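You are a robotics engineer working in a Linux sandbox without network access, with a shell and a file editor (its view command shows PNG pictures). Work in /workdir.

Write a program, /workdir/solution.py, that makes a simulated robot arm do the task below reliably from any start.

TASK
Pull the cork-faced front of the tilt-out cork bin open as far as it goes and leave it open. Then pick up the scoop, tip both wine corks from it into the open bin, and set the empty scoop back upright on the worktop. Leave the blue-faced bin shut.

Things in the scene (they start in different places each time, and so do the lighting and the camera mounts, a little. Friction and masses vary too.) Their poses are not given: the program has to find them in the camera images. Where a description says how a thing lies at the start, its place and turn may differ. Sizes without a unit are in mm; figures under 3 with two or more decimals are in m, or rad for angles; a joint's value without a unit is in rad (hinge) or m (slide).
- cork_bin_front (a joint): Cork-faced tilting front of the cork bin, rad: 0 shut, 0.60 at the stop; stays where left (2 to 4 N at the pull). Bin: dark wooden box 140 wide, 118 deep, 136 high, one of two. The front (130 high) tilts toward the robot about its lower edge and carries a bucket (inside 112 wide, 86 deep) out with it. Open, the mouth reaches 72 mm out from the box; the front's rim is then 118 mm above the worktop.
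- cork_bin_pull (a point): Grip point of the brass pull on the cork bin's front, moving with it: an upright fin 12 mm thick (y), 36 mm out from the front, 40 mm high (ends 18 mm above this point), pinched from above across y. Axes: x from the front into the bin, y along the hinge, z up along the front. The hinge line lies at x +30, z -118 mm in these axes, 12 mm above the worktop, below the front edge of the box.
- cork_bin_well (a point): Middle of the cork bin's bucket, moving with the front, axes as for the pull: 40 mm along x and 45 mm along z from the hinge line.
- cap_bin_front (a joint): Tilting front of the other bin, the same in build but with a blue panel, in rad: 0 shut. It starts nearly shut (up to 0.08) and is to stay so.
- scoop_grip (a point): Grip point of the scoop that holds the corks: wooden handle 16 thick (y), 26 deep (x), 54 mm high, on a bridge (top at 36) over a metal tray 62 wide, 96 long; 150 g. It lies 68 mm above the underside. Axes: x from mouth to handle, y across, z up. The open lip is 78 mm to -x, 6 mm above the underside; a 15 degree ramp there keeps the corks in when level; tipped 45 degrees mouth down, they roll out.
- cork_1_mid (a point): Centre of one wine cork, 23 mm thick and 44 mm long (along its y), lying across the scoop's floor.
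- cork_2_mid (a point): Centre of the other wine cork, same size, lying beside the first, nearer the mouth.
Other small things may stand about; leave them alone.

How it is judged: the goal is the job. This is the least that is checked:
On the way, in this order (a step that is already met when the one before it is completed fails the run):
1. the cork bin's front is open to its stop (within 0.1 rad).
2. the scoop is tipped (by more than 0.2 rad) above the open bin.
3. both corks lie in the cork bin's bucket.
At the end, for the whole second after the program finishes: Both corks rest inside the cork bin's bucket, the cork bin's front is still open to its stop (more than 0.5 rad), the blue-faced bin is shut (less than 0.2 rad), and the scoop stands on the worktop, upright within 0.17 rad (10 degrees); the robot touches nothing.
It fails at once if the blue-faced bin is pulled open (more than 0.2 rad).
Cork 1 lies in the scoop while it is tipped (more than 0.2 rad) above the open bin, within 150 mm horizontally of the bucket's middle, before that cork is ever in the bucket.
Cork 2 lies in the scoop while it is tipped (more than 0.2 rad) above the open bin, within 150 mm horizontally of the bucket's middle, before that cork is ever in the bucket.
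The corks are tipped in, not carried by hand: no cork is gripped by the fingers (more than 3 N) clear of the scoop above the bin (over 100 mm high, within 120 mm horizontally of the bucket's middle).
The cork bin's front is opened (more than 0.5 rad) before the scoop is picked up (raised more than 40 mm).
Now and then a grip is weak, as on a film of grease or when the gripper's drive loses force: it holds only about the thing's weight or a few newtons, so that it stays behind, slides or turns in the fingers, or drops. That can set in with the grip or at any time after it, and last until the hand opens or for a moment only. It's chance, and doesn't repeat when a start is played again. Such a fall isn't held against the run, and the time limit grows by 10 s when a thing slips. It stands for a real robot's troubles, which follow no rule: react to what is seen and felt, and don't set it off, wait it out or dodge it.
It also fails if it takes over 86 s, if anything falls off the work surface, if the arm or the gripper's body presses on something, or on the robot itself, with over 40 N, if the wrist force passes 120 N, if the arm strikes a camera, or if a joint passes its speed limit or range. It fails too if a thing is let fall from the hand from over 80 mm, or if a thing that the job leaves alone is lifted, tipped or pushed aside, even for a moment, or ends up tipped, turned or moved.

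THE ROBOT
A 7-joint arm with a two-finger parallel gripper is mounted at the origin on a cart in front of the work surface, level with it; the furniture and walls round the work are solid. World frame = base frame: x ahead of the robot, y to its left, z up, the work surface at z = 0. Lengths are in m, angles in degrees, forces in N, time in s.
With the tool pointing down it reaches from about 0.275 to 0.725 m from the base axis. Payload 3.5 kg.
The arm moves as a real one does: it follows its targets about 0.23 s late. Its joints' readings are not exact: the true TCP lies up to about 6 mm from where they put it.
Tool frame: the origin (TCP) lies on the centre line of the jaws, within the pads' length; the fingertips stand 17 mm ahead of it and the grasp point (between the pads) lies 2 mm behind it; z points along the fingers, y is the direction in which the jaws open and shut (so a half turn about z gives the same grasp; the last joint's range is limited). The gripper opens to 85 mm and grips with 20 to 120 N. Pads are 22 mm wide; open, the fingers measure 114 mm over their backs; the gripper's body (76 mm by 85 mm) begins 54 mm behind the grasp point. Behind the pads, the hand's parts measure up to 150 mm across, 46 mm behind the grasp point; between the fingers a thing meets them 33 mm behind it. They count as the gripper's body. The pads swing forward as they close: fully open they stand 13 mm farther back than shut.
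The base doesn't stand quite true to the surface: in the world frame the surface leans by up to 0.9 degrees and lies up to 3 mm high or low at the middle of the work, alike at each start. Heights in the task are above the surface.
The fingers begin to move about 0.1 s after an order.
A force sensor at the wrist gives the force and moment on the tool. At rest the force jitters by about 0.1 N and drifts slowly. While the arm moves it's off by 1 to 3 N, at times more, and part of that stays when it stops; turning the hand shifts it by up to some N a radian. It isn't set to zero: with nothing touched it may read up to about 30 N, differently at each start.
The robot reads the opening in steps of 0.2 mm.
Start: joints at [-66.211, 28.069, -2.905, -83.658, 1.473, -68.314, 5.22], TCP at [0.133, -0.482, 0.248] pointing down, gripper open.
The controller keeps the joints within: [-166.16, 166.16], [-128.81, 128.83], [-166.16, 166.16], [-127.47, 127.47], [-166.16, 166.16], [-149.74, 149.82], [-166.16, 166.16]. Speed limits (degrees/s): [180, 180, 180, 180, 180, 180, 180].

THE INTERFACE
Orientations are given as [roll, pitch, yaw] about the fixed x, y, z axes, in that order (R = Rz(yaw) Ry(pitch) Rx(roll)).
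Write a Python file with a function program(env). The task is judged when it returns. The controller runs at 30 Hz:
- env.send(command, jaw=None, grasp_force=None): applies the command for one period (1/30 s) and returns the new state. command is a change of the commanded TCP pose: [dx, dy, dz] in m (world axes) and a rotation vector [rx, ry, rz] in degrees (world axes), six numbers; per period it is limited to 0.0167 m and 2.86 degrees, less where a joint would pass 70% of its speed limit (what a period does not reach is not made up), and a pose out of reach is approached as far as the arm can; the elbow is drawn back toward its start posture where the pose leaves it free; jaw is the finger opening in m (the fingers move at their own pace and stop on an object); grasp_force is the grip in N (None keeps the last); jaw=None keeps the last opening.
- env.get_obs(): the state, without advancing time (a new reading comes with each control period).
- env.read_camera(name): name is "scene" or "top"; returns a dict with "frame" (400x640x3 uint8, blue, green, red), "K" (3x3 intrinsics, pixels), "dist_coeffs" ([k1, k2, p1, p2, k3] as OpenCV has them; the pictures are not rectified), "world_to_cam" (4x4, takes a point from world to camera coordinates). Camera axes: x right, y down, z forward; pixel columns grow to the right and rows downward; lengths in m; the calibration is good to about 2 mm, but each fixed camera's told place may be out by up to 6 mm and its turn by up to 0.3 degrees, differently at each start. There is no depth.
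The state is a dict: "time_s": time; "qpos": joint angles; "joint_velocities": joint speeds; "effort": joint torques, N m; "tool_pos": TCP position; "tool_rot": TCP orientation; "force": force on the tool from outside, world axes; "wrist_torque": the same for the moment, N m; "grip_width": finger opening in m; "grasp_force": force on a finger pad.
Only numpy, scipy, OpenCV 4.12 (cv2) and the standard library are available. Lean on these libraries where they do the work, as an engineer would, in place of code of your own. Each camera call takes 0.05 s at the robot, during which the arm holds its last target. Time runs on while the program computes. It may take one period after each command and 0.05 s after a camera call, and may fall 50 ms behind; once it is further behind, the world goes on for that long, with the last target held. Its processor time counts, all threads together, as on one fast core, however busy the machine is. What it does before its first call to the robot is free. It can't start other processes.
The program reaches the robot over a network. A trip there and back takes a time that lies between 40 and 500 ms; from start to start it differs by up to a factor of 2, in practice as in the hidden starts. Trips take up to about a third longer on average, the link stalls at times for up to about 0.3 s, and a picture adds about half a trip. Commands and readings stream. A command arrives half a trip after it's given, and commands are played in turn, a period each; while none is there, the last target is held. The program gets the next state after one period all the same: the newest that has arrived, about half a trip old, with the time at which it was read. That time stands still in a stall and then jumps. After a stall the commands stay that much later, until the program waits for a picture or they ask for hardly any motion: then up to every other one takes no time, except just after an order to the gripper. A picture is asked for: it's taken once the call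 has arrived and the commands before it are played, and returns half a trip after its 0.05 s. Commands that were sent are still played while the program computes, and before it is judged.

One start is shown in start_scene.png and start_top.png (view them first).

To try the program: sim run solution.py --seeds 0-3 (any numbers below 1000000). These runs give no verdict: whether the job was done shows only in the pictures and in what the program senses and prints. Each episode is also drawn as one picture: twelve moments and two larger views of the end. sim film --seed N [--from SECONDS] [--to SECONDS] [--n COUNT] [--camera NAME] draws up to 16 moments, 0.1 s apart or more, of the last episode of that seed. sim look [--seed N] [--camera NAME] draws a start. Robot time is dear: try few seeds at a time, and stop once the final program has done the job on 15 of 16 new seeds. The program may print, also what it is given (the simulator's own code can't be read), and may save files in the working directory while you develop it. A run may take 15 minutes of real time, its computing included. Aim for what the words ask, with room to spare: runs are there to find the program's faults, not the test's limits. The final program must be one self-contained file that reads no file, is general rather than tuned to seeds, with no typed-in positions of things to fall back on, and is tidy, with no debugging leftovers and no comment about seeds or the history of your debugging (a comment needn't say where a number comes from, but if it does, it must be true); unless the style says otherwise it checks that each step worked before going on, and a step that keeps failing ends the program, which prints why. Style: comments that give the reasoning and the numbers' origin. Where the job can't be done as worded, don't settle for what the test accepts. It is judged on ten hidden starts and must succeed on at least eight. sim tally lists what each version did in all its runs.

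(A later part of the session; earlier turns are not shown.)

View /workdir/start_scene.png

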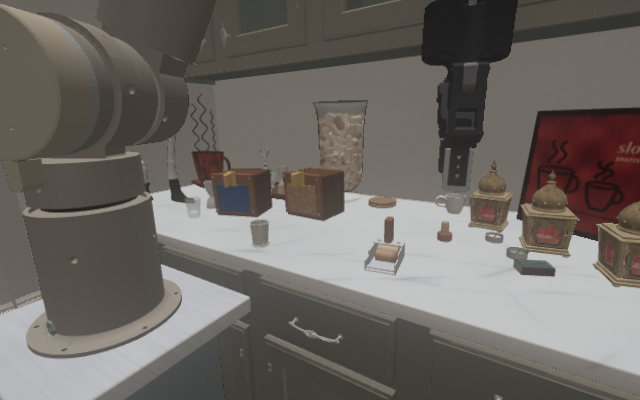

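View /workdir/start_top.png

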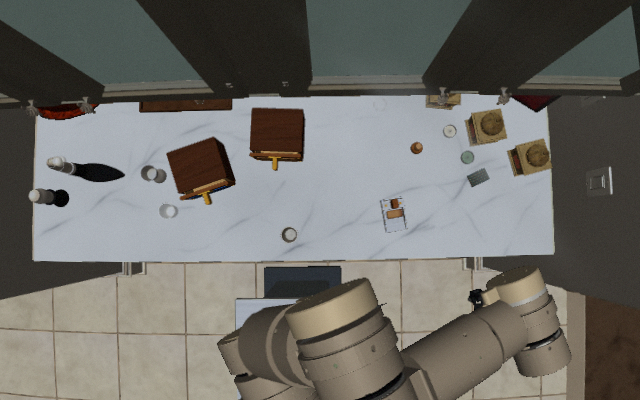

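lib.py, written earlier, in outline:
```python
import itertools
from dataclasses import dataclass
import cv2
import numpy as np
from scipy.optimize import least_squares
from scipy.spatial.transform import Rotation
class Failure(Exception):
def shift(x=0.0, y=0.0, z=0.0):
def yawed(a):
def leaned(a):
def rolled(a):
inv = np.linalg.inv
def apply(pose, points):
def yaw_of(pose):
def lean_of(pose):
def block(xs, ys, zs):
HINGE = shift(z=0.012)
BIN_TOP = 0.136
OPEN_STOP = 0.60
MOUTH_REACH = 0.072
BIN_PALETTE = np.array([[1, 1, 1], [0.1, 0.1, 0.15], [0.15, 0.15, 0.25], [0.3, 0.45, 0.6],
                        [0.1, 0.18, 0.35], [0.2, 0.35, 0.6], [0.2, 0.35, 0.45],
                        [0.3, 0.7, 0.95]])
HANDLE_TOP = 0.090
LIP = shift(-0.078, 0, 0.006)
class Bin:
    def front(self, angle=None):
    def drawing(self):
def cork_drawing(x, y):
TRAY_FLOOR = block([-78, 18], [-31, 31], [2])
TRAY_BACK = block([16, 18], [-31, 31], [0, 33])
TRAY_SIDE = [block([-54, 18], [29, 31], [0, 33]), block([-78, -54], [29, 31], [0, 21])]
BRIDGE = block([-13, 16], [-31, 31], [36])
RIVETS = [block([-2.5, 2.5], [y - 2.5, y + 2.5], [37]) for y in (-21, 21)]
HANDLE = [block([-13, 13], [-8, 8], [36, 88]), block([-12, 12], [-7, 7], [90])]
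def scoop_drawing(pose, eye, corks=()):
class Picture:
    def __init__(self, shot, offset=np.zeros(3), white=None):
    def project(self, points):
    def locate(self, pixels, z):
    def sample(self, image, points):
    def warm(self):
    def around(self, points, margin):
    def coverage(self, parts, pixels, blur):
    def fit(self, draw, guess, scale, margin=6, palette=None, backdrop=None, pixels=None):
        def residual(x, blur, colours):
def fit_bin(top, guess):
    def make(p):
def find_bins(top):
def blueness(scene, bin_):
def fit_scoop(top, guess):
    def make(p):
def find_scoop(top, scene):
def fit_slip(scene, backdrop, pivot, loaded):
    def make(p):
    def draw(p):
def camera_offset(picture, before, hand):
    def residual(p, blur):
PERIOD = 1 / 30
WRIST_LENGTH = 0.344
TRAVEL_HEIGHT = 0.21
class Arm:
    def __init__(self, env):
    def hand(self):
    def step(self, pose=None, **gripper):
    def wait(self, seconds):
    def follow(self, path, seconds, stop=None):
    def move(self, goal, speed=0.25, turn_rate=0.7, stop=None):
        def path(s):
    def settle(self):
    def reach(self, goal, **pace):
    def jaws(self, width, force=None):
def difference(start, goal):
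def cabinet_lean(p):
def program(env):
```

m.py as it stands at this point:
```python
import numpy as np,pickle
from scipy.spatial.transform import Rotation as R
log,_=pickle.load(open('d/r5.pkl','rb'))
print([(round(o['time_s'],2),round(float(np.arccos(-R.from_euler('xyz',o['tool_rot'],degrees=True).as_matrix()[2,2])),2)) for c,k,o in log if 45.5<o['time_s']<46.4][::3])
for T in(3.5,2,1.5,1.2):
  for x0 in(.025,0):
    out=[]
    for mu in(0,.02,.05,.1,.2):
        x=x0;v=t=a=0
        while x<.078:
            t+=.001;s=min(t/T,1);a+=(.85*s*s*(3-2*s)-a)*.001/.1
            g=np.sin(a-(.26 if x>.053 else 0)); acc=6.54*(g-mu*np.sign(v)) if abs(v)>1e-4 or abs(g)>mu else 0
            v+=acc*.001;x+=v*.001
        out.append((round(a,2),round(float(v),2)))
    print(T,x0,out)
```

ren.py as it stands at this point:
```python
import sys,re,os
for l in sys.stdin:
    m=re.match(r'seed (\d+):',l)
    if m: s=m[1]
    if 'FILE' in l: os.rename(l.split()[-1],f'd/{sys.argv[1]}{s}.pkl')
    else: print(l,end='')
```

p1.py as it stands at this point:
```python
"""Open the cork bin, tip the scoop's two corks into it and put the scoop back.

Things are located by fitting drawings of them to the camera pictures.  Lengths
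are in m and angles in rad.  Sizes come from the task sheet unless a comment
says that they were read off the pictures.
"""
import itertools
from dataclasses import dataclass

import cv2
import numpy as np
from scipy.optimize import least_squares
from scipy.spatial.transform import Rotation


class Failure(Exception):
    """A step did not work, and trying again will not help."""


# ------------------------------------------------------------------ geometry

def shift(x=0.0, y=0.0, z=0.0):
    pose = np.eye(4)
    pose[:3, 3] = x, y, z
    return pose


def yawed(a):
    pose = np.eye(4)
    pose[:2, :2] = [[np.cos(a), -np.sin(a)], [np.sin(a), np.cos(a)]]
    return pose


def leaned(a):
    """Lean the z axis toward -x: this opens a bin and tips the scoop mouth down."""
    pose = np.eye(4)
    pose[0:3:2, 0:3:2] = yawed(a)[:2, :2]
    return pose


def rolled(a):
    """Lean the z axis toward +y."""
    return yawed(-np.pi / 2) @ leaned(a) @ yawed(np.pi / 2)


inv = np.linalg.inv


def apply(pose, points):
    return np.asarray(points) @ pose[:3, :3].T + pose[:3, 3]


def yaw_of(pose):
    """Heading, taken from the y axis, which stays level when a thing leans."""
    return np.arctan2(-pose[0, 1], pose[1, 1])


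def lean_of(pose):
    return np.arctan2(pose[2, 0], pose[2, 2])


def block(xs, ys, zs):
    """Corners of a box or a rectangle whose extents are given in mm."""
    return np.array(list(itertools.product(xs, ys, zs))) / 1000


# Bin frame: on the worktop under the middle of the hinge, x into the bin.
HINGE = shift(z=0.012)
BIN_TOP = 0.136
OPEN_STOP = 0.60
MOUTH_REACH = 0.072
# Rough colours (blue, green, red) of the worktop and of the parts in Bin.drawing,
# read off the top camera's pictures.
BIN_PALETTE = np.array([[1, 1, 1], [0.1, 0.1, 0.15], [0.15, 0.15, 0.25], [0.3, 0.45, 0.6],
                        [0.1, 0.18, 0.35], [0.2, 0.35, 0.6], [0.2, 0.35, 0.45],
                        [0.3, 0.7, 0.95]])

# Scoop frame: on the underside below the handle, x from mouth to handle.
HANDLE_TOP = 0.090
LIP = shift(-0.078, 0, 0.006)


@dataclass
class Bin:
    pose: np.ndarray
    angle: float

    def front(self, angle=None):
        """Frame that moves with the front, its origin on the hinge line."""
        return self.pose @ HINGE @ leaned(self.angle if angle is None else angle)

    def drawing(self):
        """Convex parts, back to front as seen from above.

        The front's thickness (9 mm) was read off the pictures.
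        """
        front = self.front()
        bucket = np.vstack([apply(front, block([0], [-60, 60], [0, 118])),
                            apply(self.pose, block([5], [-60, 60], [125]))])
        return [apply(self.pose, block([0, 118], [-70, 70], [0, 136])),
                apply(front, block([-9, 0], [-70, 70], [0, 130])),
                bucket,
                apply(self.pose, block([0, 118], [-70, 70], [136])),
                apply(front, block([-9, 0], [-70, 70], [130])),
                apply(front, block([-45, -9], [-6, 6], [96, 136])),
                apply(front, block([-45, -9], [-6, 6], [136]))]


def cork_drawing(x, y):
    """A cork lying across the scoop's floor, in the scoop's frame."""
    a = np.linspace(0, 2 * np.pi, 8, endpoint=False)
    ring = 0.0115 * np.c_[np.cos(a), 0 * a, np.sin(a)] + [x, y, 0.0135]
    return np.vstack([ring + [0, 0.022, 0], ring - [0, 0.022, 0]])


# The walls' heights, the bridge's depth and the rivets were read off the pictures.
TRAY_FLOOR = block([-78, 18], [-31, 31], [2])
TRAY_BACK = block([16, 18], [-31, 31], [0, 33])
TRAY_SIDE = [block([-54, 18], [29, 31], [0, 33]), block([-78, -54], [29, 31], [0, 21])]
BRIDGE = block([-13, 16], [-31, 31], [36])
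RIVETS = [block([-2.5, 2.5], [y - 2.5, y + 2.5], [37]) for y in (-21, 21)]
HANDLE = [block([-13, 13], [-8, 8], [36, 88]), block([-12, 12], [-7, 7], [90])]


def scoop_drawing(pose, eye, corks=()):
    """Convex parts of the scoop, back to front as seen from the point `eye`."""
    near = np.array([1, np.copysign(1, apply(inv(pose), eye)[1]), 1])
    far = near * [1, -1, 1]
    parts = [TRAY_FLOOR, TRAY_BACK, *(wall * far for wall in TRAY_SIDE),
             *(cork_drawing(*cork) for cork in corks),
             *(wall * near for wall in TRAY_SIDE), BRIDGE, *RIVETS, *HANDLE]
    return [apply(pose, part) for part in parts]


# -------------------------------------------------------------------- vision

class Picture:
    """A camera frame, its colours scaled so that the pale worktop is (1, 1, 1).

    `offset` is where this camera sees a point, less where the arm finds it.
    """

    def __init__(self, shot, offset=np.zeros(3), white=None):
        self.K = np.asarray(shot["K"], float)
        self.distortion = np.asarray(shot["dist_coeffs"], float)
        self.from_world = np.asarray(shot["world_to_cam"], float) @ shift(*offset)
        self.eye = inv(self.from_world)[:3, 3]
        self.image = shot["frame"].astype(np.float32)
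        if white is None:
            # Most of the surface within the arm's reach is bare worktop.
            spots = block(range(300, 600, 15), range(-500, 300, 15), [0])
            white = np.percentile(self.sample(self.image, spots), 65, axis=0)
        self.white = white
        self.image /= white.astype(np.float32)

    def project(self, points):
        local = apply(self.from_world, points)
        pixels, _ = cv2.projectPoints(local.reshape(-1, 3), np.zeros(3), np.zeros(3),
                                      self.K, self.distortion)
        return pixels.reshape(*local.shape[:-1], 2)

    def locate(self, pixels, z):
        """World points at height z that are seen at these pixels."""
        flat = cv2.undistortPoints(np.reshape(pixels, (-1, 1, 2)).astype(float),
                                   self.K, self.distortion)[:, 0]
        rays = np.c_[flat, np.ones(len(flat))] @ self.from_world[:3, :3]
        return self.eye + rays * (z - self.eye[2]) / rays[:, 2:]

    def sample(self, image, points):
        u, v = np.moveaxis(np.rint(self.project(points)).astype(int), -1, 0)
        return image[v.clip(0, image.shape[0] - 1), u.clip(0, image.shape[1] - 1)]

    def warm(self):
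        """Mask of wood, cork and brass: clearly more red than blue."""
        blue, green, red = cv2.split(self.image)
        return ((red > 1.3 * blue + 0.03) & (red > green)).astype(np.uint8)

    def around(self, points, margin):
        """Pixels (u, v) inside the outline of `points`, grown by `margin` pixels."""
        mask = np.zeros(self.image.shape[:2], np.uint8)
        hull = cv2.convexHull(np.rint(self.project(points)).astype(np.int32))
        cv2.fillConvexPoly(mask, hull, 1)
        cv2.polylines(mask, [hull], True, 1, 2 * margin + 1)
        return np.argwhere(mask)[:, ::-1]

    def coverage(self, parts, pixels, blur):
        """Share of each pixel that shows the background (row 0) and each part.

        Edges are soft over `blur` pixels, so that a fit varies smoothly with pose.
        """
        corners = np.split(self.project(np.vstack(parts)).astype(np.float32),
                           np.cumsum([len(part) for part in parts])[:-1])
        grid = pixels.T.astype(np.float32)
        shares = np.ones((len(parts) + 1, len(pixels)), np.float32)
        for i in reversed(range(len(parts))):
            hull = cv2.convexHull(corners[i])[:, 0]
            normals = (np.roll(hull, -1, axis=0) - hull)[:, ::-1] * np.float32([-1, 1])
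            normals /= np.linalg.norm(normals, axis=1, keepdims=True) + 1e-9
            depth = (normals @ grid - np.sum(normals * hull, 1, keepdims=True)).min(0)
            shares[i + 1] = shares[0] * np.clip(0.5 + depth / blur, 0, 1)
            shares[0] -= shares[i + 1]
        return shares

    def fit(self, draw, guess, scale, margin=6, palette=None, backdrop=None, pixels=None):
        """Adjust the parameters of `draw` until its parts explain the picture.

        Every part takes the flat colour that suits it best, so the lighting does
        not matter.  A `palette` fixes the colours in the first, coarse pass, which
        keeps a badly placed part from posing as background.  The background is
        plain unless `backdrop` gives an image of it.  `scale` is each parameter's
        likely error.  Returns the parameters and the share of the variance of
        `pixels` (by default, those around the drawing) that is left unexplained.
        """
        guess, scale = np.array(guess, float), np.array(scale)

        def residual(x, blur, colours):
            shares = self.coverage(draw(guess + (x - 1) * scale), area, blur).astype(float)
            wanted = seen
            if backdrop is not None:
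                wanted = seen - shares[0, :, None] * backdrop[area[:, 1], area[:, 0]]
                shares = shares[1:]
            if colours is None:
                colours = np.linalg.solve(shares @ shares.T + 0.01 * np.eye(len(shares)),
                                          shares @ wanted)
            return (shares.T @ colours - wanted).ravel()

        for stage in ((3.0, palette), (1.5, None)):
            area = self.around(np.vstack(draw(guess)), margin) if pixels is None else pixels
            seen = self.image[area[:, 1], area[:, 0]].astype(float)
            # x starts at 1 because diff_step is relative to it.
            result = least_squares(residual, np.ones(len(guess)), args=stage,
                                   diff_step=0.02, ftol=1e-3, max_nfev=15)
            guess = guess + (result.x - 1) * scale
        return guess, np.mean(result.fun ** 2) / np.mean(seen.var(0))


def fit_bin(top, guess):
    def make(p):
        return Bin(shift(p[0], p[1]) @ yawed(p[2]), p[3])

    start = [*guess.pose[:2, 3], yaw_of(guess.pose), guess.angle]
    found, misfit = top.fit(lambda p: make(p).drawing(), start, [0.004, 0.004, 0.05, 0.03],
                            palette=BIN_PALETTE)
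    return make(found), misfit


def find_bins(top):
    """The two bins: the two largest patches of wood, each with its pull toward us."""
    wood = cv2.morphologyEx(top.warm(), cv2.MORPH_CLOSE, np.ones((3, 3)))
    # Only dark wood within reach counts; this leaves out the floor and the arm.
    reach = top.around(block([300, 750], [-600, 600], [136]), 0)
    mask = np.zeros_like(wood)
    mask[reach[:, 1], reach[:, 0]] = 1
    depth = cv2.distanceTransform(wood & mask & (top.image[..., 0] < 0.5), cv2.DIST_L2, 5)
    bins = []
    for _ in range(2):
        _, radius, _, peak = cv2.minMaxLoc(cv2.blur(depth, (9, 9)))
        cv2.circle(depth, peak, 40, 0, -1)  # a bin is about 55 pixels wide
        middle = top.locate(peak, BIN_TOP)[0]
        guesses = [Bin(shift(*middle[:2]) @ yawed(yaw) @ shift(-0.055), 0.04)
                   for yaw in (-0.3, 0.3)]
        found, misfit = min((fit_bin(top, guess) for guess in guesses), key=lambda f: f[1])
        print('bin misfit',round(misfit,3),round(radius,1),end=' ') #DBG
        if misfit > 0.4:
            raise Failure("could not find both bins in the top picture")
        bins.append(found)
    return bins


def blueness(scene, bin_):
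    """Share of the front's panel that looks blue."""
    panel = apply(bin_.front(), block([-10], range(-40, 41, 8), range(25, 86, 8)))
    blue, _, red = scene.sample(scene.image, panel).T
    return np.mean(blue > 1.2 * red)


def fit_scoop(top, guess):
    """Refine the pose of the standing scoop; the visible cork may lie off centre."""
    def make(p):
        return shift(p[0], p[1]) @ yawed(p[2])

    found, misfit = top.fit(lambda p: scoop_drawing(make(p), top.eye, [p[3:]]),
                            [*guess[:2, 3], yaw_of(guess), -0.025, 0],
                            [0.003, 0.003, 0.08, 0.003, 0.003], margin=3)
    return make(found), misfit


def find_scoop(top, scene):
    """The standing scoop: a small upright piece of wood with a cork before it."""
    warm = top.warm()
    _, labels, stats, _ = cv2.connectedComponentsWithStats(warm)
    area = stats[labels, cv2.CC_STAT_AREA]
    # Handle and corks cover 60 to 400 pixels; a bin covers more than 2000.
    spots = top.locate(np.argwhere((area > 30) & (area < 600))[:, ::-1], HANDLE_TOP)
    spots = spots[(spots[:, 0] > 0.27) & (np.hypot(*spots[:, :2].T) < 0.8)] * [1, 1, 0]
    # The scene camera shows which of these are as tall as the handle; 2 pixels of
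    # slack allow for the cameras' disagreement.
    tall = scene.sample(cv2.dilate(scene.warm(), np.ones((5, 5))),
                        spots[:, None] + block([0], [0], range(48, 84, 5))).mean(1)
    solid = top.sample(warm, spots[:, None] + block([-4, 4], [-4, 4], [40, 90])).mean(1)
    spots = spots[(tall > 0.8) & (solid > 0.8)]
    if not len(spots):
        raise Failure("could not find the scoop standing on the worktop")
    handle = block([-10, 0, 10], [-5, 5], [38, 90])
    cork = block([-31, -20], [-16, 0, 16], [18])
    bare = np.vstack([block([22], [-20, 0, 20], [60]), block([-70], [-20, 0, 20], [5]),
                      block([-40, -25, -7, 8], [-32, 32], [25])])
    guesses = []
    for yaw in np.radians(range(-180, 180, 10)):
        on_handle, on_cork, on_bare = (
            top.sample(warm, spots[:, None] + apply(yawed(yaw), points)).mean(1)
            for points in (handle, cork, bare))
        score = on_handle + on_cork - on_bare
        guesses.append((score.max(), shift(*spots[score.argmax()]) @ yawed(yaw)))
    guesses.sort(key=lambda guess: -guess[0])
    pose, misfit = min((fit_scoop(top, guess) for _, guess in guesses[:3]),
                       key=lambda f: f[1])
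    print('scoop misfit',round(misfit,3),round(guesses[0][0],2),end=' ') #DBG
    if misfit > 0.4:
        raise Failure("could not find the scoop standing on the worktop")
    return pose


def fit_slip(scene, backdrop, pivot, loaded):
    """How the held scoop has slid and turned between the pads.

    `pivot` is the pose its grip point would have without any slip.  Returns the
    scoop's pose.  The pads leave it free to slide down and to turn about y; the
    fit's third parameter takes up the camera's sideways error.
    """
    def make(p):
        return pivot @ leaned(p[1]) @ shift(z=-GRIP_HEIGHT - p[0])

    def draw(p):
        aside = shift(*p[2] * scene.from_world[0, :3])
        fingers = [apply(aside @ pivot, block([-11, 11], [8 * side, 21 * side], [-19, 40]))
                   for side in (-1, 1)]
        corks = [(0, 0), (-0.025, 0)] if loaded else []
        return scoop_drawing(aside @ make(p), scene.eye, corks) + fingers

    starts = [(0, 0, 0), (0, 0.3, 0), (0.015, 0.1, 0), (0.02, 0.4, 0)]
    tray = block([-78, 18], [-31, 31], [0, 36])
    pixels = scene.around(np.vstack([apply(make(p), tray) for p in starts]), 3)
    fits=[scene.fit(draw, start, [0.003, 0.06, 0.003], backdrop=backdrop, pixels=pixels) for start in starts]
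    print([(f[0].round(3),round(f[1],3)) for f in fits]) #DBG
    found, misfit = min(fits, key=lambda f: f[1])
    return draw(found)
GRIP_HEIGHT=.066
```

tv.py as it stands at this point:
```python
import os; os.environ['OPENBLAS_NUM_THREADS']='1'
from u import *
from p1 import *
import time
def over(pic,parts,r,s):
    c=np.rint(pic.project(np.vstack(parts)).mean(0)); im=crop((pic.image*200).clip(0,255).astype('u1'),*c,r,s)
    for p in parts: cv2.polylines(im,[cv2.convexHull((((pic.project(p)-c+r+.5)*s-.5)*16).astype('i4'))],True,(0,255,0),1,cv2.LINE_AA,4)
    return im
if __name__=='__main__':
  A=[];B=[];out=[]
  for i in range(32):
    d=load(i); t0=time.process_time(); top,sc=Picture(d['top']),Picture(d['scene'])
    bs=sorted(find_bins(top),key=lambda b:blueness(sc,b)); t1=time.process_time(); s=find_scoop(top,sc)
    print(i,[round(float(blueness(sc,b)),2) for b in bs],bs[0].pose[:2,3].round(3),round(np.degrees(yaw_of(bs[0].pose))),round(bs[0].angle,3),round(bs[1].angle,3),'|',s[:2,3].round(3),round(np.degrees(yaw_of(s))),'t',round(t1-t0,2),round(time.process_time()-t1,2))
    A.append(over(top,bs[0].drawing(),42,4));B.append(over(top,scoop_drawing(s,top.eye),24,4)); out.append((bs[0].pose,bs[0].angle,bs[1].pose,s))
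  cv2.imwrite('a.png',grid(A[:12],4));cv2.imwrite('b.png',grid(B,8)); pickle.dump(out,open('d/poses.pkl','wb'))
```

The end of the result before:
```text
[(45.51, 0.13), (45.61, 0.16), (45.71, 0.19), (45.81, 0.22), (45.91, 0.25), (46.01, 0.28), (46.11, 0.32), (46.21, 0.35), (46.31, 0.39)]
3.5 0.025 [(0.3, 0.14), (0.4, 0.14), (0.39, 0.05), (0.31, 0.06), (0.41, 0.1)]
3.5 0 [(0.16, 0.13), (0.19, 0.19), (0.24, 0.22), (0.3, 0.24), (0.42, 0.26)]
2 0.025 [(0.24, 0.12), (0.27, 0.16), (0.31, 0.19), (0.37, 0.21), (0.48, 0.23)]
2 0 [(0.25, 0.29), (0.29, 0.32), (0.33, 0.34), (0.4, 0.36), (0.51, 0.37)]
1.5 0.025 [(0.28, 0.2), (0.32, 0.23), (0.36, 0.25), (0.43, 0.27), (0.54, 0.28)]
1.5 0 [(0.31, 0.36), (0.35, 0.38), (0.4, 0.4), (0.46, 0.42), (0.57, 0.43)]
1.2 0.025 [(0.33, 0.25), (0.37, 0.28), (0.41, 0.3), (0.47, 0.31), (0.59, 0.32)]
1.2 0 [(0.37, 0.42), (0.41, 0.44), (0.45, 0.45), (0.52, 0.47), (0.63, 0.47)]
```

```bash
cd /workdir; python3 - <<'E'
s=open('p1.py').read()
s=s[:s.index('def fit_scoop')]
s=s.replace("HANDLE_TOP = 0.090\n","HANDLE_TOP = 0.090\nSCOOP_GRIP = shift(z=0.068)\n")
s=s.replace("import itertools\n","import itertools\nfrom collections import Counter\n")
s=s.replace("# The walls' heights","TRAY = block([-78, 18], [-31, 31], [0, 36])\n# The walls' heights")
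s=s.replace('''    def around(self, points, margin):
        """Pixels (u, v) inside the outline of `points`, grown by `margin` pixels."""''','''    def outline(self, points, margin):
        """Mask of the convex outline of `points`, grown by `margin` pixels."""''')
s=s.replace('''        return np.argwhere(mask)[:, ::-1]
''','''        return mask

    def around(self, points, margin):
        """The pixels (u, v) of that outline."""
        return np.argwhere(self.outline(points, margin))[:, ::-1]
''')
s=s.replace('''    reach = top.around(block([300, 750], [-600, 600], [136]), 0)
    mask = np.zeros_like(wood)
    mask[reach[:, 1], reach[:, 0]] = 1
    depth = cv2.distanceTransform(wood & mask &''','''    reach = top.outline(block([300, 750], [-600, 600], [136]), 0)
    depth = cv2.distanceTransform(wood & reach &''')
s=s.replace("_, radius, _, peak = cv2.minMaxLoc(cv2.blur(depth, (9, 9)))","peak = cv2.minMaxLoc(cv2.blur(depth, (9, 9)))[3]")
s=''.join(l for l in s.splitlines(True) if '#DBG' not in l)
s=s.replace("if misfit > 0.4:","if misfit > WORST_MISFIT:")
s=s.replace("\nclass Picture:","\n# Good fits left 0.02 to 0.3 of the variance unexplained in trial pictures.\nWORST_MISFIT = 0.45\n\n\nclass Picture:")
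s+='''def fit_scoop(top, guess):
    """Refine the pose of the standing scoop; its corks may lie off centre."""
    def make(p):
        return shift(p[0], p[1]) @ yawed(p[2])

    def draw(p):
        # A drawn cork that is not there just takes the colour of the floor.
        return scoop_drawing(make(p), top.eye, [(p[3], p[4]), (p[3] - 0.024, p[4])])

    found, misfit = top.fit(draw, [*guess[:2, 3], yaw_of(guess), -0.025, 0],
                            [0.003, 0.003, 0.08, 0.003, 0.003], margin=3)
    return make(found), misfit


def find_scoop(top, scene, last=None):
    """The upright scoop: a small, tall piece of wood on a bare tray.

    At first the corks tell which way it faces.  Later it may be empty, so it is
    sought near its `last` known place and heading.
    """
    warm = top.warm()
    _, labels, stats, _ = cv2.connectedComponentsWithStats(warm)
    area = stats[labels, cv2.CC_STAT_AREA]
    # At 2.7 mm a pixel, handle and corks cover 60 to 400 pixels, a bin over 2000.
    spots = top.locate(np.argwhere((area > 30) & (area < 600))[:, ::-1], HANDLE_TOP)
    spots = spots[(spots[:, 0] > 0.27) & (np.hypot(*spots[:, :2].T) < 0.8)] * [1, 1, 0]
    # The scene camera shows which of these are as tall as the handle; 2 pixels of
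    # slack allow for the cameras' disagreement.
    tall = scene.sample(cv2.dilate(scene.warm(), np.ones((5, 5))),
                        spots[:, None] + block([0], [0], range(48, 84, 5))).mean(1)
    solid = top.sample(warm, spots[:, None] + block([-4, 4], [-4, 4], [40, 90])).mean(1)
    spots = spots[(tall > 0.8) & (solid > 0.8)]
    yaws = np.radians(range(-180, 180, 10))
    if last is not None:
        spots = spots[np.linalg.norm(spots[:, :2] - last[:2, 3], axis=1) < 0.2]
        yaws = yaw_of(last) + np.radians([0, -15, 15, -30, 30])
    if not len(spots):
        raise Failure("the scoop is not to be seen standing on the worktop")

    handle = block([-10, 0, 10], [-5, 5], [38, 90])
    cork = block([-31, -20], [-16, 0, 16], [18])
    bare = np.vstack([block([22], [-20, 0, 20], [60]), block([-70], [-20, 0, 20], [5]),
                      block([-40, -25, -7, 8], [-32, 32], [25])])
    guesses = []
    for yaw in yaws:
        on_handle, on_cork, on_bare = (
            top.sample(warm, spots[:, None] + apply(yawed(yaw), points)).mean(1)
            for points in (handle, cork, bare))
        score = on_handle + on_cork - on_bare
        guesses.append((score.max(), shift(*spots[score.argmax()]) @ yawed(yaw)))
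    guesses.sort(key=lambda guess: -guess[0])
    pose, misfit = min((fit_scoop(top, guess) for _, guess in guesses[:5]),
                       key=lambda fit: fit[1])
    print('scoop',pose[:2,3].round(4),round(yaw_of(pose),3),'misfit',round(misfit,3)) #DBG
    if misfit > WORST_MISFIT:
        raise Failure("the scoop is not to be seen standing on the worktop")
    return pose


def holds_corks(top, scene, scoop):
    """Is there a cork in the open part of the tray, or under the bridge?"""
    in_open = apply(scoop, block(range(-70, -19, 5), [-10, 0, 10], [15]))
    under_bridge = apply(scoop, block([0], range(-15, 16, 5), [10, 15, 20]))
    print('loaded',top.sample(top.warm(), in_open).mean().round(2),scene.sample(scene.warm(), under_bridge).mean().round(2)) #DBG
    return (top.sample(top.warm(), in_open).mean() > 0.15
            or scene.sample(scene.warm(), under_bridge).mean() > 0.3)


def find_spilt_corks(top, first, bins, scoop):
    """Poses (on the worktop, y along the cork) of corks not there in the `first` picture."""
    new = top.warm() & ~cv2.dilate(first.warm(), np.ones((3, 3)))
    new &= top.outline(block([270, 720], [-650, 650], [0]), 0)
    for parts in [scoop_drawing(scoop, top.eye)] + [bin_.drawing() for bin_ in bins]:
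        for part in parts:
            new &= ~top.outline(part, 1)
    new = cv2.morphologyEx(new, cv2.MORPH_OPEN, np.ones((3, 3)))
    corks = []
    for contour in cv2.findContours(new, cv2.RETR_EXTERNAL, cv2.CHAIN_APPROX_NONE)[0]:
        rim = top.locate(contour, CORK_RADIUS)[:, :2].astype(np.float32)
        middle, (width, length), turn = cv2.minAreaRect(rim)
        if width > length:
            width, length, turn = length, width, turn - 90
        if width > 0.012 and length > 0.03:  # most of a cork's 23 x 44 mm
            corks.append(shift(*middle) @ yawed(np.radians(turn)))
    return corks


def backdrop_without(scene, scoop):
    """The scene picture with the standing scoop painted out."""
    mask = scene.outline(np.vstack(scoop_drawing(scoop, scene.eye)), 4)
    frame = (scene.image * scene.white).round().astype(np.uint8)
    return cv2.inpaint(frame, mask, 3, cv2.INPAINT_TELEA) / scene.white


def measure_slip(scene, backdrop, expected):
    """The held scoop's pose relative to `expected`, or None if no slip can be seen.

    Between the pads it can slide down and turn about y.  The fit's third
    parameter takes up the camera's sideways error.
    """
    def slip(p):
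        return SCOOP_GRIP @ leaned(p[1]) @ shift(z=-p[0]) @ inv(SCOOP_GRIP)

    def draw(p):
        pose = shift(*p[2] * scene.from_world[0, :3]) @ expected
        fingers = [apply(pose @ SCOOP_GRIP, block([-11, 11], ys, [-19, 40]))
                   for ys in ([-21, -8], [8, 21])]
        return scoop_drawing(pose @ slip(p), scene.eye, [(0, 0), (-0.025, 0)]) + fingers

    starts = [(0, 0, 0), (0, 0.3, 0), (0.015, 0.1, 0), (0.02, 0.45, 0), (0.01, -0.3, 0)]
    pixels = scene.around(np.vstack([apply(expected @ slip(p), TRAY) for p in starts]), 3)
    fits = [scene.fit(draw, start, [0.003, 0.06, 0.003], backdrop=backdrop, pixels=pixels)
            for start in starts]
    # The fit that starts from "no slip" stands unless another is clearly better.
    found, misfit = min(fits, key=lambda fit: fit[1] * (0.9 if fit is fits[0] else 1))
    print('slip',found.round(3),round(misfit,3)) #DBG
    # A firmly held scoop reads up to about 7 mm and 0.07 rad.
    if misfit > WORST_MISFIT or (found[0] < 0.010 and abs(found[1]) < 0.12):
        return None
    return slip(found)


def camera_offset(picture, before, hand):
    """Where a camera sees the shut fingertips, less where the arm says they are.

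    Only the part across the line of sight can be seen, so only that is returned.
    The fingers' taper and the knuckles were read off the pictures.
    """
    across = picture.from_world[:2, :3]
    tips = np.vstack([block([-11, 11], [-7, 7], [-17]), block([-11, 11], [-14, 14], [-3, 40])])
    knuckles = block([-15, 15], [-70, 70], [18, 70])
    pixels = picture.around(apply(hand, block([-11, 11], [-13, 13], [-17, -5])), 6)
    u, v = pixels.T
    # The fingers are dark: a pixel that has changed by 60% is wholly covered.
    change = np.abs(picture.image[v, u] - before.image[v, u]).sum(1)
    covered = np.clip(change / (0.6 * before.image[v, u].sum(1) + 1e-6), 0, 1)

    def residual(p, blur):
        parts = [apply(hand, part) + np.array(p) @ across for part in (tips, knuckles)]
        _, finger, ignored = picture.coverage(parts, pixels, blur)
        return finger - covered * (1 - ignored)

    # Camera place (6 mm), camera turn (7 mm) and TCP (6 mm) seldom all add up.
    steps = np.arange(-0.015, 0.016, 0.003)
    start = min(itertools.product(steps, steps), key=lambda p: np.sum(residual(p, 2.0) ** 2))
    result = least_squares(lambda x: residual(start + (x - 1) * 0.003, 1.5), [1, 1],
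                           diff_step=0.02)
    offset = (start + (result.x - 1) * 0.003) @ across
    print('offset',offset.round(4),np.mean(result.fun ** 2).round(3)) #DBG
    if np.linalg.norm(offset) > 0.025 or np.mean(result.fun ** 2) > 0.2:
        raise Failure("the fingertips are not to be seen where the arm says they are")
    return offset
'''
s=s.replace("LIP = shift(-0.078, 0, 0.006)\n","LIP = shift(-0.078, 0, 0.006)\nCORK_RADIUS = 0.0115\n").replace("ring = 0.0115 *","ring = CORK_RADIUS *").replace("lambda f: f[1]","lambda fit: fit[1]")
open('p1.py','w').write(s)
E
cat > p2.py <<'E'


# -------------------------------------------------------------------- motion

PERIOD = 1 / 30
WRIST_LENGTH = 0.344  # TCP to wrist centre, fitted to joint and TCP readings
PADS_TO_TCP = shift(z=-0.002)


class Blocked(Exception):
    """The hand met something where the way should have been free."""


def difference(start, goal):
    """Displacement and rotation vector, in world axes, from one pose to another."""
    return (goal[:3, 3] - start[:3, 3],
            Rotation.from_matrix(goal[:3, :3] @ start[:3, :3].T).as_rotvec())


class Arm:
    """Moves the hand frame: the tool frame turned so that z points up the wrist."""

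    def __init__(self, env):
        self.env = env
        self.state = env.get_obs()
        self.target = self.hand

    @property
    def hand(self):
        pose = shift(*self.state["tool_pos"])
        tool = Rotation.from_euler("xyz", self.state["tool_rot"], degrees=True)
        pose[:3, :3] = tool.as_matrix() * [1, -1, -1]
        return pose

    @property
    def force(self):
        return np.array(self.state["force"])

    @property
    def gap(self):
        return self.state["grip_width"]

    @property
    def time(self):
        return self.state["time_s"]

    def step(self, pose=None, **gripper):
        pose = self.target if pose is None else pose
        move, turn = difference(self.target, pose)
        self.state = self.env.send(np.r_[move, np.degrees(turn)], **gripper)
        self.target = pose

    def wait(self, seconds, until=lambda: False):
        """Hold still.  This goes by the readings' clock, so a stall does not count."""
        end = self.time + seconds
        while self.time < end:
            self.step()
            if until():
                return True
        return False

    def follow(self, path, seconds, until=lambda: False, guard=20):
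        """Run along path(0..1), easing in and out; True if `until` cut it short.

        The force sensor has no zero, so `guard` (N) limits the change since the
        start.  Its default is half of what the gripper's body may press with.
        """
        start = self.force
        for t in np.linspace(0, 1, int(seconds / PERIOD) + 2)[1:]:
            self.step(path(t * t * (3 - 2 * t)))
            if until():
                return True
            if np.linalg.norm(self.force - start) > guard:
                self.move(self.hand, guard=np.inf)  # take back the target's lead
                raise Blocked
        return False

    def move(self, goal, speed=0.25, turn_rate=0.7, **watch):
        """Go straight to `goal` at these mean speeds, but bend round the robot's base.

        Peak speed is 1.5 times the mean, within the limits of 0.5 m/s and 1.5 rad/s.
        """
        start = self.target
        move, turn = difference(start, goal)
        radii = [min(np.hypot(*end[:2, 3]), 0.42) for end in (start, goal)]

        def path(s):
            pose = shift(*(start[:3, 3] + s * move))
            pose[:2, 3] *= max(1, np.interp(s, [0, 1], radii) / np.hypot(*pose[:2, 3]))
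            pose[:3, :3] = Rotation.from_rotvec(s * turn).as_matrix() @ start[:3, :3]
            return pose

        points = [path(s)[:3, 3] for s in np.linspace(0, 1, 11)]
        length = 10 * np.linalg.norm(np.diff(points, axis=0), axis=1).max()
        seconds = max(length / speed, np.linalg.norm(turn) / turn_rate)
        return self.follow(path, seconds + 0.2, **watch)

    def reach(self, goal, **how):
        """Move, and make sure that the hand has arrived."""
        def arrived():
            move, turn = difference(self.hand, goal)
            return np.linalg.norm(move) < 0.003 and np.linalg.norm(turn) < 0.015

        for _ in range(3):
            start = self.force
            self.move(goal, **how)
            if self.wait(1.2, until=arrived):  # longer than the lag and the slowest trip
                return
            print('resync',self.time,difference(self.hand,goal),self.force-start) #DBG
            if np.linalg.norm(self.force - start) > 8:
                raise Blocked
            # Nothing is in the way, so the controller has clipped some commands.
            self.target = self.hand
        raise Failure(f"the arm cannot reach {goal[:3, 3].round(3)}")

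    def rise(self, height):
        if self.target[2, 3] < height:
            self.move(shift(z=height - self.target[2, 3]) @ self.target, speed=0.2, guard=40)

    def grip(self, force):
        self.step(jaw=0.0, grasp_force=force)
        self.wait(1.2, until=lambda: self.state["grasp_force"] > 0.7 * force)
        self.wait(0.25)

    def release(self, width):
        self.step(jaw=width)
        if not self.wait(2.0, until=lambda: self.gap > width - 0.003):
            raise Failure("the fingers do not open")


def cabinet_lean(point):
    """How far the hand must lean toward the robot at `point` to clear the wall cabinets.

    Triangulated from the pictures, they hang from 0.46 m up, with knobs that reach
    to x = 0.58.  Keeping the wrist centre behind x = 0.45 leaves room for its
    housing, which swings further forward as the arm turns to the right.  The lean
    stops at 0.48 rad, as more would use up the last joint's range when tipping.
    """
    limit = 0.45 + 0.11 * min(point[1], 0)
    return np.clip(np.arcsin((point[0] - limit) / WRIST_LENGTH), 0, 0.48)


# ------------------------------------------------------------------- the job

TRAVEL_HEIGHT = 0.20  # of the TCP: the fingertips pass 35 mm above the pulls
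CARRY_HEIGHT = 0.18  # of the scoop's underside: 32 mm above the pulls
OPEN_ENOUGH = 0.55  # the angle is seen to about 0.02 rad
TIP = 0.82  # a little over the 45 degrees at which the corks roll out
SCOOP_FORCE = 80
TRIES = 4


class Job:
    def __init__(self, env):
        self.env = env
        self.arm = Arm(env)
        # Above its start and higher than the scene camera (0.3 m), the hand hides
        # nothing of the work from either camera.
        self.lookout = shift(*self.arm.hand[:2, 3], 0.32) @ yawed(-0.5)
        self.offsets = {}
        self.first = {}
        self.bin = self.blue_bin = self.scoop = self.backdrop = None
        self.grasp = None  # the hand's pose in the frame of the scoop it holds
        self.loaded, self.tipped, self.spilt = True, False, []

    def run(self):
        """Do whatever the pictures show is still to be done, then look again."""
        self.calibrate()
        self.identify_bins()
        tries = Counter()
        while True:
            if self.bin.angle < OPEN_ENOUGH:
                step, trouble = self.open_bin, "the cork bin is not open to its stop"
            elif self.spilt:
                step, trouble = self.gather_corks, "a cork lies on the worktop"
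            elif self.loaded:
                step, trouble = self.empty_scoop, "the scoop is not empty"
            elif self.tipped:
                return
            else:
                raise Failure("the corks have left the scoop and are not to be seen")
            tries[trouble] += 1
            if tries[trouble] > TRIES:
                raise Failure(f"{trouble} after {TRIES} tries")
            print('STEP',round(self.arm.time,1),step.__name__) #DBG
            try:
                step()
            except Blocked:
                print("The hand met an obstacle; backing off.")
                if self.grasp is not None:
                    raise
                self.arm.release(max(self.arm.gap, 0.035))
                self.arm.rise(TRAVEL_HEIGHT)
            self.survey()

    # Looking

    def look(self, name):
        return Picture(self.env.read_camera(name), self.offsets[name], self.first[name].white)

    def calibrate(self):
        """Show the cameras the fingertips, so that seen places become the arm's places.

        The cameras' and the arm's errors together could exceed the 14 mm that a
        cork has to spare on each side in the bin's mouth.
        """
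        shots = {name: self.env.read_camera(name) for name in ("top", "scene")}
        before = {name: Picture(shot) for name, shot in shots.items()}

        def contrast(spot):
            patch = spot + block(*[range(-30, 31, 10)] * 3)
            return np.prod([np.percentile(picture.sample(picture.image, patch), 5)
                            for picture in before.values()])

        # The dark fingers need a bright background, and the hand must lean to come
        # out from under the wrist.
        spot = max(block([460, 490, 520], range(-380, -219, 20), [210]), key=contrast)
        self.arm.step(jaw=0.0, grasp_force=20)
        self.arm.reach(shift(*spot) @ leaned(0.6))
        self.arm.wait(0.15)
        for name, shot in shots.items():
            picture = Picture(self.env.read_camera(name), white=before[name].white)
            self.arm.step()
            self.offsets[name] = camera_offset(picture, before[name], self.arm.hand)
            self.first[name] = Picture(shot, self.offsets[name])

    def identify_bins(self):
        scene = self.first["scene"]
        self.bin, self.blue_bin = sorted(find_bins(self.first["top"]),
                                         key=lambda bin_: blueness(scene, bin_))
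        if blueness(scene, self.blue_bin) - blueness(scene, self.bin) < 0.1:
            raise Failure("the blue-faced bin cannot be told from the cork-faced one")
        print('bin',self.bin.pose[:2,3].round(4),round(self.bin.angle,3)) #DBG

    def survey(self):
        """Stand clear and see how things are."""
        self.arm.reach(self.lookout, speed=0.3)
        top, scene = self.look("top"), self.look("scene")
        fits = [fit_bin(top, Bin(self.bin.pose, angle)) for angle in (0.05, 0.22, 0.4, 0.57)]
        self.bin.angle = min(fits, key=lambda fit: fit[1])[0].angle
        print('angle',round(self.bin.angle,3),[round(float(f[1]),3) for f in fits]) #DBG
        self.scoop = find_scoop(top, scene, self.scoop)
        self.loaded = holds_corks(top, scene, self.scoop)
        self.spilt = find_spilt_corks(top, self.first["top"], [self.bin, self.blue_bin],
                                      self.scoop)
        self.backdrop = backdrop_without(scene, self.scoop)

    # The bin

    def open_bin(self):
        """Pinch the pull and draw it along its arc until the stop is felt."""
        arm, bin_ = self.arm, self.bin

        def pinch(angle):
            # 4 mm further out than the nominal grip point, to clear the front's rim.
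            return apply(bin_.front(angle), [-0.034, 0, 0.120])

        # The hand leans with the front only while the wrist stays 0.35 m from the
        # base axis, near the elbow's limit.  For the rest the pull turns between
        # the pads, which the lightest grip allows.
        x, y, _ = pinch(OPEN_STOP)
        room = x - np.sqrt(max(0.35 ** 2 - y ** 2, 0))
        leans = cabinet_lean(pinch(0)), np.arcsin(np.clip(room / WRIST_LENGTH, 0, 0.39))

        def hand_at(angle):
            lean = np.interp(angle, [0, OPEN_STOP], leans)
            return shift(*pinch(angle)) @ yawed(yaw_of(bin_.pose)) @ leaned(lean) @ PADS_TO_TCP

        start = hand_at(bin_.angle)
        arm.step(jaw=0.04)
        arm.reach(shift(z=TRAVEL_HEIGHT - start[2, 3]) @ start)
        arm.reach(start, speed=0.09)
        zero = arm.force
        arm.grip(20)
        angle, give = bin_.angle, np.zeros(3)

        def load():
            """The force that resists opening, and the force across the arc."""
            tangent = pinch(angle) - pinch(angle + 0.01)
            tangent /= np.linalg.norm(tangent)
            force = arm.force - zero
            return force @ tangent, force - (force @ tangent) * tangent

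        def path(s):
            # Aim 0.07 rad (9 mm) past the stop, and yield to forces across the arc.
            # The arm's stiffness measured 3 N/mm, so 0.3 mm/s per N relaxes them in
            # about 1 s, which is slow enough for the lag and the network's delay.
            nonlocal angle, give
            angle = bin_.angle + s * (OPEN_STOP + 0.07 - bin_.angle)
            give = give + 0.0003 * PERIOD * load()[1]
            return shift(*give) @ hand_at(angle)

        def lost():
            return arm.gap < 0.006  # half the pull's thickness

        def at_stop():
            return angle > OPEN_STOP and load()[0] > 12  # three times the front's friction

        arm.follow(path, 3.0, until=lambda: lost() or at_stop(), guard=60)
        arm.wait(0.3)
        print('pulled',round(angle,3),load(),give.round(4),arm.gap) #DBG
        if lost():
            print("The pull slipped from the fingers.")
        arm.release(0.035)
        # Leaving along the open front keeps the fingers off its rim.
        arm.move(shift(*0.04 * bin_.front(angle)[:3, 2]) @ arm.target, speed=0.12, guard=40)
        arm.move(shift(*pinch(angle)[:2], TRAVEL_HEIGHT) @ leaned(leans[0]), speed=0.2)

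    # The scoop

    def dropped(self):
        return self.arm.gap < 0.008  # half the handle's thickness

    def grip_failing(self):
        return self.dropped() or self.arm.state["grasp_force"] < 0.4 * SCOOP_FORCE

    def slipped(self):
        """See whether the scoop has moved in the fingers, and if so update the grasp."""
        scene = self.look("scene")
        self.arm.step()
        slip = measure_slip(scene, self.backdrop, self.arm.hand @ inv(self.grasp))
        if slip is not None:
            print("The scoop has moved in the fingers.")
            self.grasp = inv(slip) @ self.grasp
        return slip is not None

    def empty_scoop(self):
        """Take the scoop, tip it over the bin and put it back where it stood."""
        arm = self.arm
        if self.lift_scoop():
            self.pour()
        if not self.dropped():
            self.set_down()
        if self.dropped():
            print("The scoop slipped from the fingers.")
            self.scoop = arm.hand @ inv(self.grasp)
        self.grasp = None
        arm.release(0.04)
        arm.rise(TRAVEL_HEIGHT)

    def lift_scoop(self):
        """True if the scoop came up firmly held."""
        arm = self.arm
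        # The hand can lean only about the handle's y axis, as the pads must lie flat.
        lean = cabinet_lean(self.scoop[:3, 3]) if abs(yaw_of(self.scoop)) < 1.2 else 0
        grasp = SCOOP_GRIP @ leaned(lean) @ PADS_TO_TCP
        start = self.scoop @ grasp
        arm.step(jaw=0.04)  # 12 mm to spare on each side, yet slim beside a bin
        arm.reach(shift(z=TRAVEL_HEIGHT - start[2, 3]) @ start)
        arm.reach(start, speed=0.12)
        arm.grip(SCOOP_FORCE)
        self.grasp = grasp
        # Check the grip while the scoop is still too low to spill or fall far.
        for height in (0.025, CARRY_HEIGHT):
            if arm.move(shift(z=height) @ start, speed=0.14, until=self.grip_failing, guard=40):
                print("The grip on the scoop is failing.")
                return False
            if height < CARRY_HEIGHT:
                arm.wait(0.4)
                if self.slipped():
                    return False
        return True

    def pour(self):
        """Tip the scoop sideways, along the bin's mouth and toward the robot's right.

        Tipping toward the robot would fold the elbow past its limit, and tipping
        away from it would put the wrist into the cabinets.
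        """
        arm = self.arm
        # The lip is 19 mm above the box and 25 mm short of the mouth's middle: at
        # up to 0.4 m/s, a cork flies about 30 mm before it is below the rim.
        lip = apply(self.bin.pose, [-MOUTH_REACH / 2, 0.025, BIN_TOP + 0.019])
        # Here the scoop's walls allow a sideways lean for the cabinets' sake, and a
        # heading short of 90 degrees keeps the wrist from swinging toward them.
        level = (shift(*lip) @ yawed(min(np.pi / 2 + yaw_of(self.bin.pose), 1.53))
                 @ rolled(min(cabinet_lean(lip), 0.22)))

        def hand_at(tip, above=0.0):
            return shift(z=above) @ level @ leaned(tip) @ inv(LIP) @ self.grasp

        # Unhurried, or the corks would gather speed and run over the ramp.
        above = CARRY_HEIGHT + LIP[2, 3] - lip[2]
        if arm.move(hand_at(0, above), speed=0.19, turn_rate=0.65, until=self.dropped):
            return
        arm.reach(hand_at(0, above))
        self.slipped()
        if self.dropped():
            return
        first = np.clip(lean_of(arm.target @ inv(self.grasp)), 0, TIP)
        arm.move(hand_at(first), speed=0.08)
        # Briskly, so that the corks leave at 0.3 rad or more and with some way on.
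        self.tipped = True
        arm.follow(lambda s: hand_at(first + s * (TIP - first)), 1.6)
        arm.wait(0.7)
        arm.follow(lambda s: hand_at(TIP + s * (first - TIP), s * above), 1.5)

    def set_down(self):
        """Bring the scoop back to where it stood and lower it until it touches."""
        arm = self.arm

        def hand_at(height):
            """The scoop as level as the cabinets allow, its lowest corner at `height`."""
            least = cabinet_lean(self.scoop[:3, 3]) - 0.1
            scoop = self.scoop @ leaned(max(least - lean_of(self.grasp), 0))
            return shift(z=height - apply(scoop, TRAY)[:, 2].min()) @ scoop @ self.grasp

        if np.linalg.norm(arm.target[:2, 3] - self.scoop[:2, 3]) > 0.02:
            if arm.move(hand_at(CARRY_HEIGHT), until=self.dropped):
                return
            # 35 mm leaves room for a scoop that has slid or turned on the way.
            arm.reach(hand_at(0.035), speed=0.16)
            self.slipped()
        if self.dropped():
            return
        zero = arm.force
        if not arm.move(hand_at(0.012), speed=0.1, until=lambda: arm.force[2] - zero[2] > 6):
            arm.move(hand_at(-0.002), speed=0.03, until=lambda: arm.force[2] - zero[2] > 6)
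        arm.wait(0.35)
        print('down',(arm.force-zero).round(1),arm.hand[2,3].round(4)) #DBG

    # Spilt corks

    def gather_corks(self):
        """Lay spilt corks on the scoop's ramp, so that they too can be tipped in."""
        arm = self.arm
        # Held by its ends, a cork is too wide to enter the tray with the fingers:
        # their tips stay level with the bridge, and it drops the last 25 mm.
        ramp = self.scoop @ shift(-0.058, 0, 0.053)
        ramp = ramp @ leaned(cabinet_lean(ramp[:3, 3]))
        for cork in self.spilt:
            # The fingertips stop 4 mm or more above the worktop.
            take = (shift(*cork[:2, 3], 0.021) @ leaned(cabinet_lean(cork[:3, 3]) / 2)
                    @ yawed(yaw_of(cork)))
            arm.step(jaw=0.065)
            arm.move(shift(z=TRAVEL_HEIGHT - take[2, 3]) @ take, speed=0.3, turn_rate=0.9)
            arm.reach(take, speed=0.16)
            arm.grip(20)
            arm.rise(TRAVEL_HEIGHT)
            if arm.gap > CORK_RADIUS:
                arm.move(shift(z=TRAVEL_HEIGHT - ramp[2, 3]) @ ramp, turn_rate=0.9)
                arm.reach(ramp, speed=0.18)
                arm.release(arm.gap + 0.012)
                arm.rise(TRAVEL_HEIGHT)


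def program(env):
    try:
        Job(env).run()
    except Failure as failure:
        print(f"Stopped: {failure}.")
    except Blocked:
        print("Stopped: the hand's way is blocked.")
    else:
        print("Done: the bin is open, the scoop stands empty and no cork lies about.")
E
cat > build.sh <<'E'
cat p1.py p2.py > lib.py; cat lib.py harness.py > dev.py; grep -v '#DBG' lib.py > solution.py
E
sh build.sh; cat > m.py <<'E'
from lib import *
import pickle
H=np.vstack([block([-11,0,11],[-35,35],[-19,0,20]),block([-18,0,18],[-68,-50,50,68],[28,46,70]),block([-38,0,38],[-43,0,43],[54,90])])
for i,(B,a,B2,S) in enumerate(pickle.load(open('d/poses.pkl','rb'))):
    P=apply(S@SCOOP_GRIP@leaned(cabinet_lean(S[:3,3])),H); T=apply(S,TRAY)
    def d(P,F,lo,hi): X=apply(inv(F),P)*1000; return np.linalg.norm(np.maximum(0,np.maximum(np.array(lo)-X,X-np.array(hi))),axis=1).min().round()
    r=[min(d(Q,B2,[-15,-70,0],[118,70,142]),d(Q,B2,[-55,-6,108],[0,6,148]),d(Q,B,[-82,-70,0],[118,70,136])) for Q in(P,T)]
    if min(r)<50: print(i,r)
E
python3 m.py; time sim run dev.py --seeds 0-3 | python3 ren.py r
```

```text
4 [np.float64(39.0), np.float64(64.0)]
10 [np.float64(40.0), np.float64(57.0)]
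24 [np.float64(34.0), np.float64(66.0)]
26 [np.float64(4.0), np.float64(45.0)]
28 [np.float64(32.0), np.float64(67.0)]
29 [np.float64(26.0), np.float64(64.0)]
31 [np.float64(45.0), np.float64(82.0)]
seed 0: ran (45.87 s, 2.71 s of it while the program computed)
  peaks (forces smoothed over 0.04 s; joint_speed as a share of its limit): {'wrist_N': 70.95, 'joint_speed': 0.45}
  printed:
    offset [-0.0002  0.0065 -0.    ] 0.005
    offset [ 0.0014 -0.0012  0.002 ] 0.038
    bin [0.4391 0.1801] 0.074
    STEP 3.6 open_bin
    pulled 0.668 (np.float64(48.93970611650455), array([-36.04837364,   1.19903995,  25.59529304])) [-0.0006  0.004   0.0019] 0.011786
    angle 0.592 [0.051, 0.041, 0.04, 0.04]
    scoop [ 0.4089 -0.1922] 0.356 misfit 0.127
    loaded 0.39 0.33
    STEP 17.4 empty_scoop
    slip [ 0.001  0.017 -0.003] 0.094
    slip [-0.001  0.073 -0.001] 0.084
    slip [ 0.002  0.067 -0.002] 0.102
    down [-0.8  9.  52.5] 0.0679
    angle 0.592 [0.052, 0.042, 0.042, 0.042]
    scoop [ 0.415 -0.194] 0.324 misfit 0.155
    loaded 0.0 0.0
    Done: the bin is open, the scoop stands empty and no cork lies about.
    
seed 1: ran (57.24 s, 3.79 s of it while the program computed)
  peaks (forces smoothed over 0.04 s; joint_speed as a share of its limit): {'wrist_N': 61.41, 'joint_speed': 0.32}
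  printed:
    offset [-0.0071  0.0145 -0.0004] 0.006
    offset [-0.0015  0.0018 -0.0009] 0.033
    bin [ 0.464  -0.0255] -0.007
    STEP 3.9 open_bin
    pulled 0.67 (np.float64(46.188498190699526), array([-29.73850698,   5.28277697,  20.39917479])) [-0.0009  0.0053  0.0013] 0.011786
    angle 0.585 [0.079, 0.045, 0.044, 0.044]
    scoop [ 0.4746 -0.2452] -0.212 misfit 0.153
    loaded 0.36 0.24
    STEP 15.6 empty_scoop
    slip [0.    0.014 0.001] 0.133
    The grip on the scoop is failing.
    down [ 0.3 -0.   4.6] 0.0651
    angle 0.585 [0.08, 0.045, 0.044, 0.044]
    scoop [ 0.4742 -0.2473] -0.211 misfit 0.161
    loaded 0.36 0.24
    STEP 27.8 empty_scoop
    slip [-0.     0.004  0.   ] 0.131
    slip [-0.001  0.021 -0.001] 0.058
    slip [-0.002  0.01   0.001] 0.146
    down [-2.5  1.6 18.5] 0.0664
    angle 0.585 [0.077, 0.043, 0.042, 0.042]
    scoop [ 0.478  -0.2514] -0.209 misfit 0.163
    loaded 0.0 0.0
    Done: the bin is open, the scoop stands empty and no cork lies about.
    
seed 2: ran (43.77 s, 2.88 s of it while the program computed)
  peaks (forces smoothed over 0.04 s; joint_speed as a share of its limit): {'wrist_N': 74.32, 'joint_speed': 0.44}
  printed:
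    offset [0.0016 0.0069 0.0001] 0.004
    offset [-0.0044  0.0057 -0.0021] 0.025
    bin [0.4975 0.0292] 0.04
    STEP 3.6 open_bin
    pulled 0.665 (np.float64(48.94298539157184), array([-39.9039597 ,   9.00352257,  29.42515606])) [0.0001 0.0037 0.0015] 0.011786
    angle 0.588 [0.063, 0.057, 0.057, 0.057]
    scoop [ 0.4565 -0.3569] -0.152 misfit 0.18
    loaded 0.36 0.38
    STEP 15.5 empty_scoop
    slip [ 0.001  0.01  -0.003] 0.076
    slip [-0.002  0.011 -0.001] 0.172
    slip [-0.001  0.014 -0.003] 0.077
    down [-4.8  7.  31.2] 0.0668
    angle 0.588 [0.062, 0.055, 0.055, 0.055]
    scoop [ 0.4588 -0.3589] -0.157 misfit 0.188
    loaded 0.0 0.0
    Done: the bin is open, the scoop stands empty and no cork lies about.
    
seed 3: ran (41.83 s, 2.6 s of it while the program computed)
  peaks (forces smoothed over 0.04 s; joint_speed as a share of its limit): {'wrist_N': 57.26, 'joint_speed': 0.47}
  printed:
    offset [-0.003   0.0009 -0.0001] 0.004
    offset [-0.004   0.0056 -0.0001] 0.027
    bin [ 0.4944 -0.0426] -0.004
    STEP 3.6 open_bin
    pulled 0.666 (np.float64(42.29801617076464), array([-28.69161333,   8.38841009,  20.44613888])) [0.0001 0.0038 0.001 ] 0.011786
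    angle 0.589 [0.077, 0.066, 0.066, 0.066]
    scoop [ 0.481  -0.3764] 0.118 misfit 0.173
    loaded 0.36 0.67
    STEP 14.6 empty_scoop
    slip [ 0.002  0.04  -0.002] 0.228
    slip [ 0.002 -0.01   0.   ] 0.139
    slip [ 0.001  0.025 -0.001] 0.232
    down [-3.   2.  22.7] 0.0669
    angle 0.589 [0.082, 0.07, 0.07, 0.07]
    scoop [ 0.4824 -0.3801] 0.108 misfit 0.162
    loaded 0.0 0.0
    Done: the bin is open, the scoop stands empty and no cork lies about.
    
seed 0 drawn, picture: /workdir/pics/film_39_0.png
seed 1 drawn, picture: /workdir/pics/film_39_1.png
seed 2 drawn, picture: /workdir/pics/film_39_2.png
seed 3 drawn, picture: /workdir/pics/film_39_3.png
4 run

real	1m30.110s
user	0m0.053s
sys	0m0.021s
```

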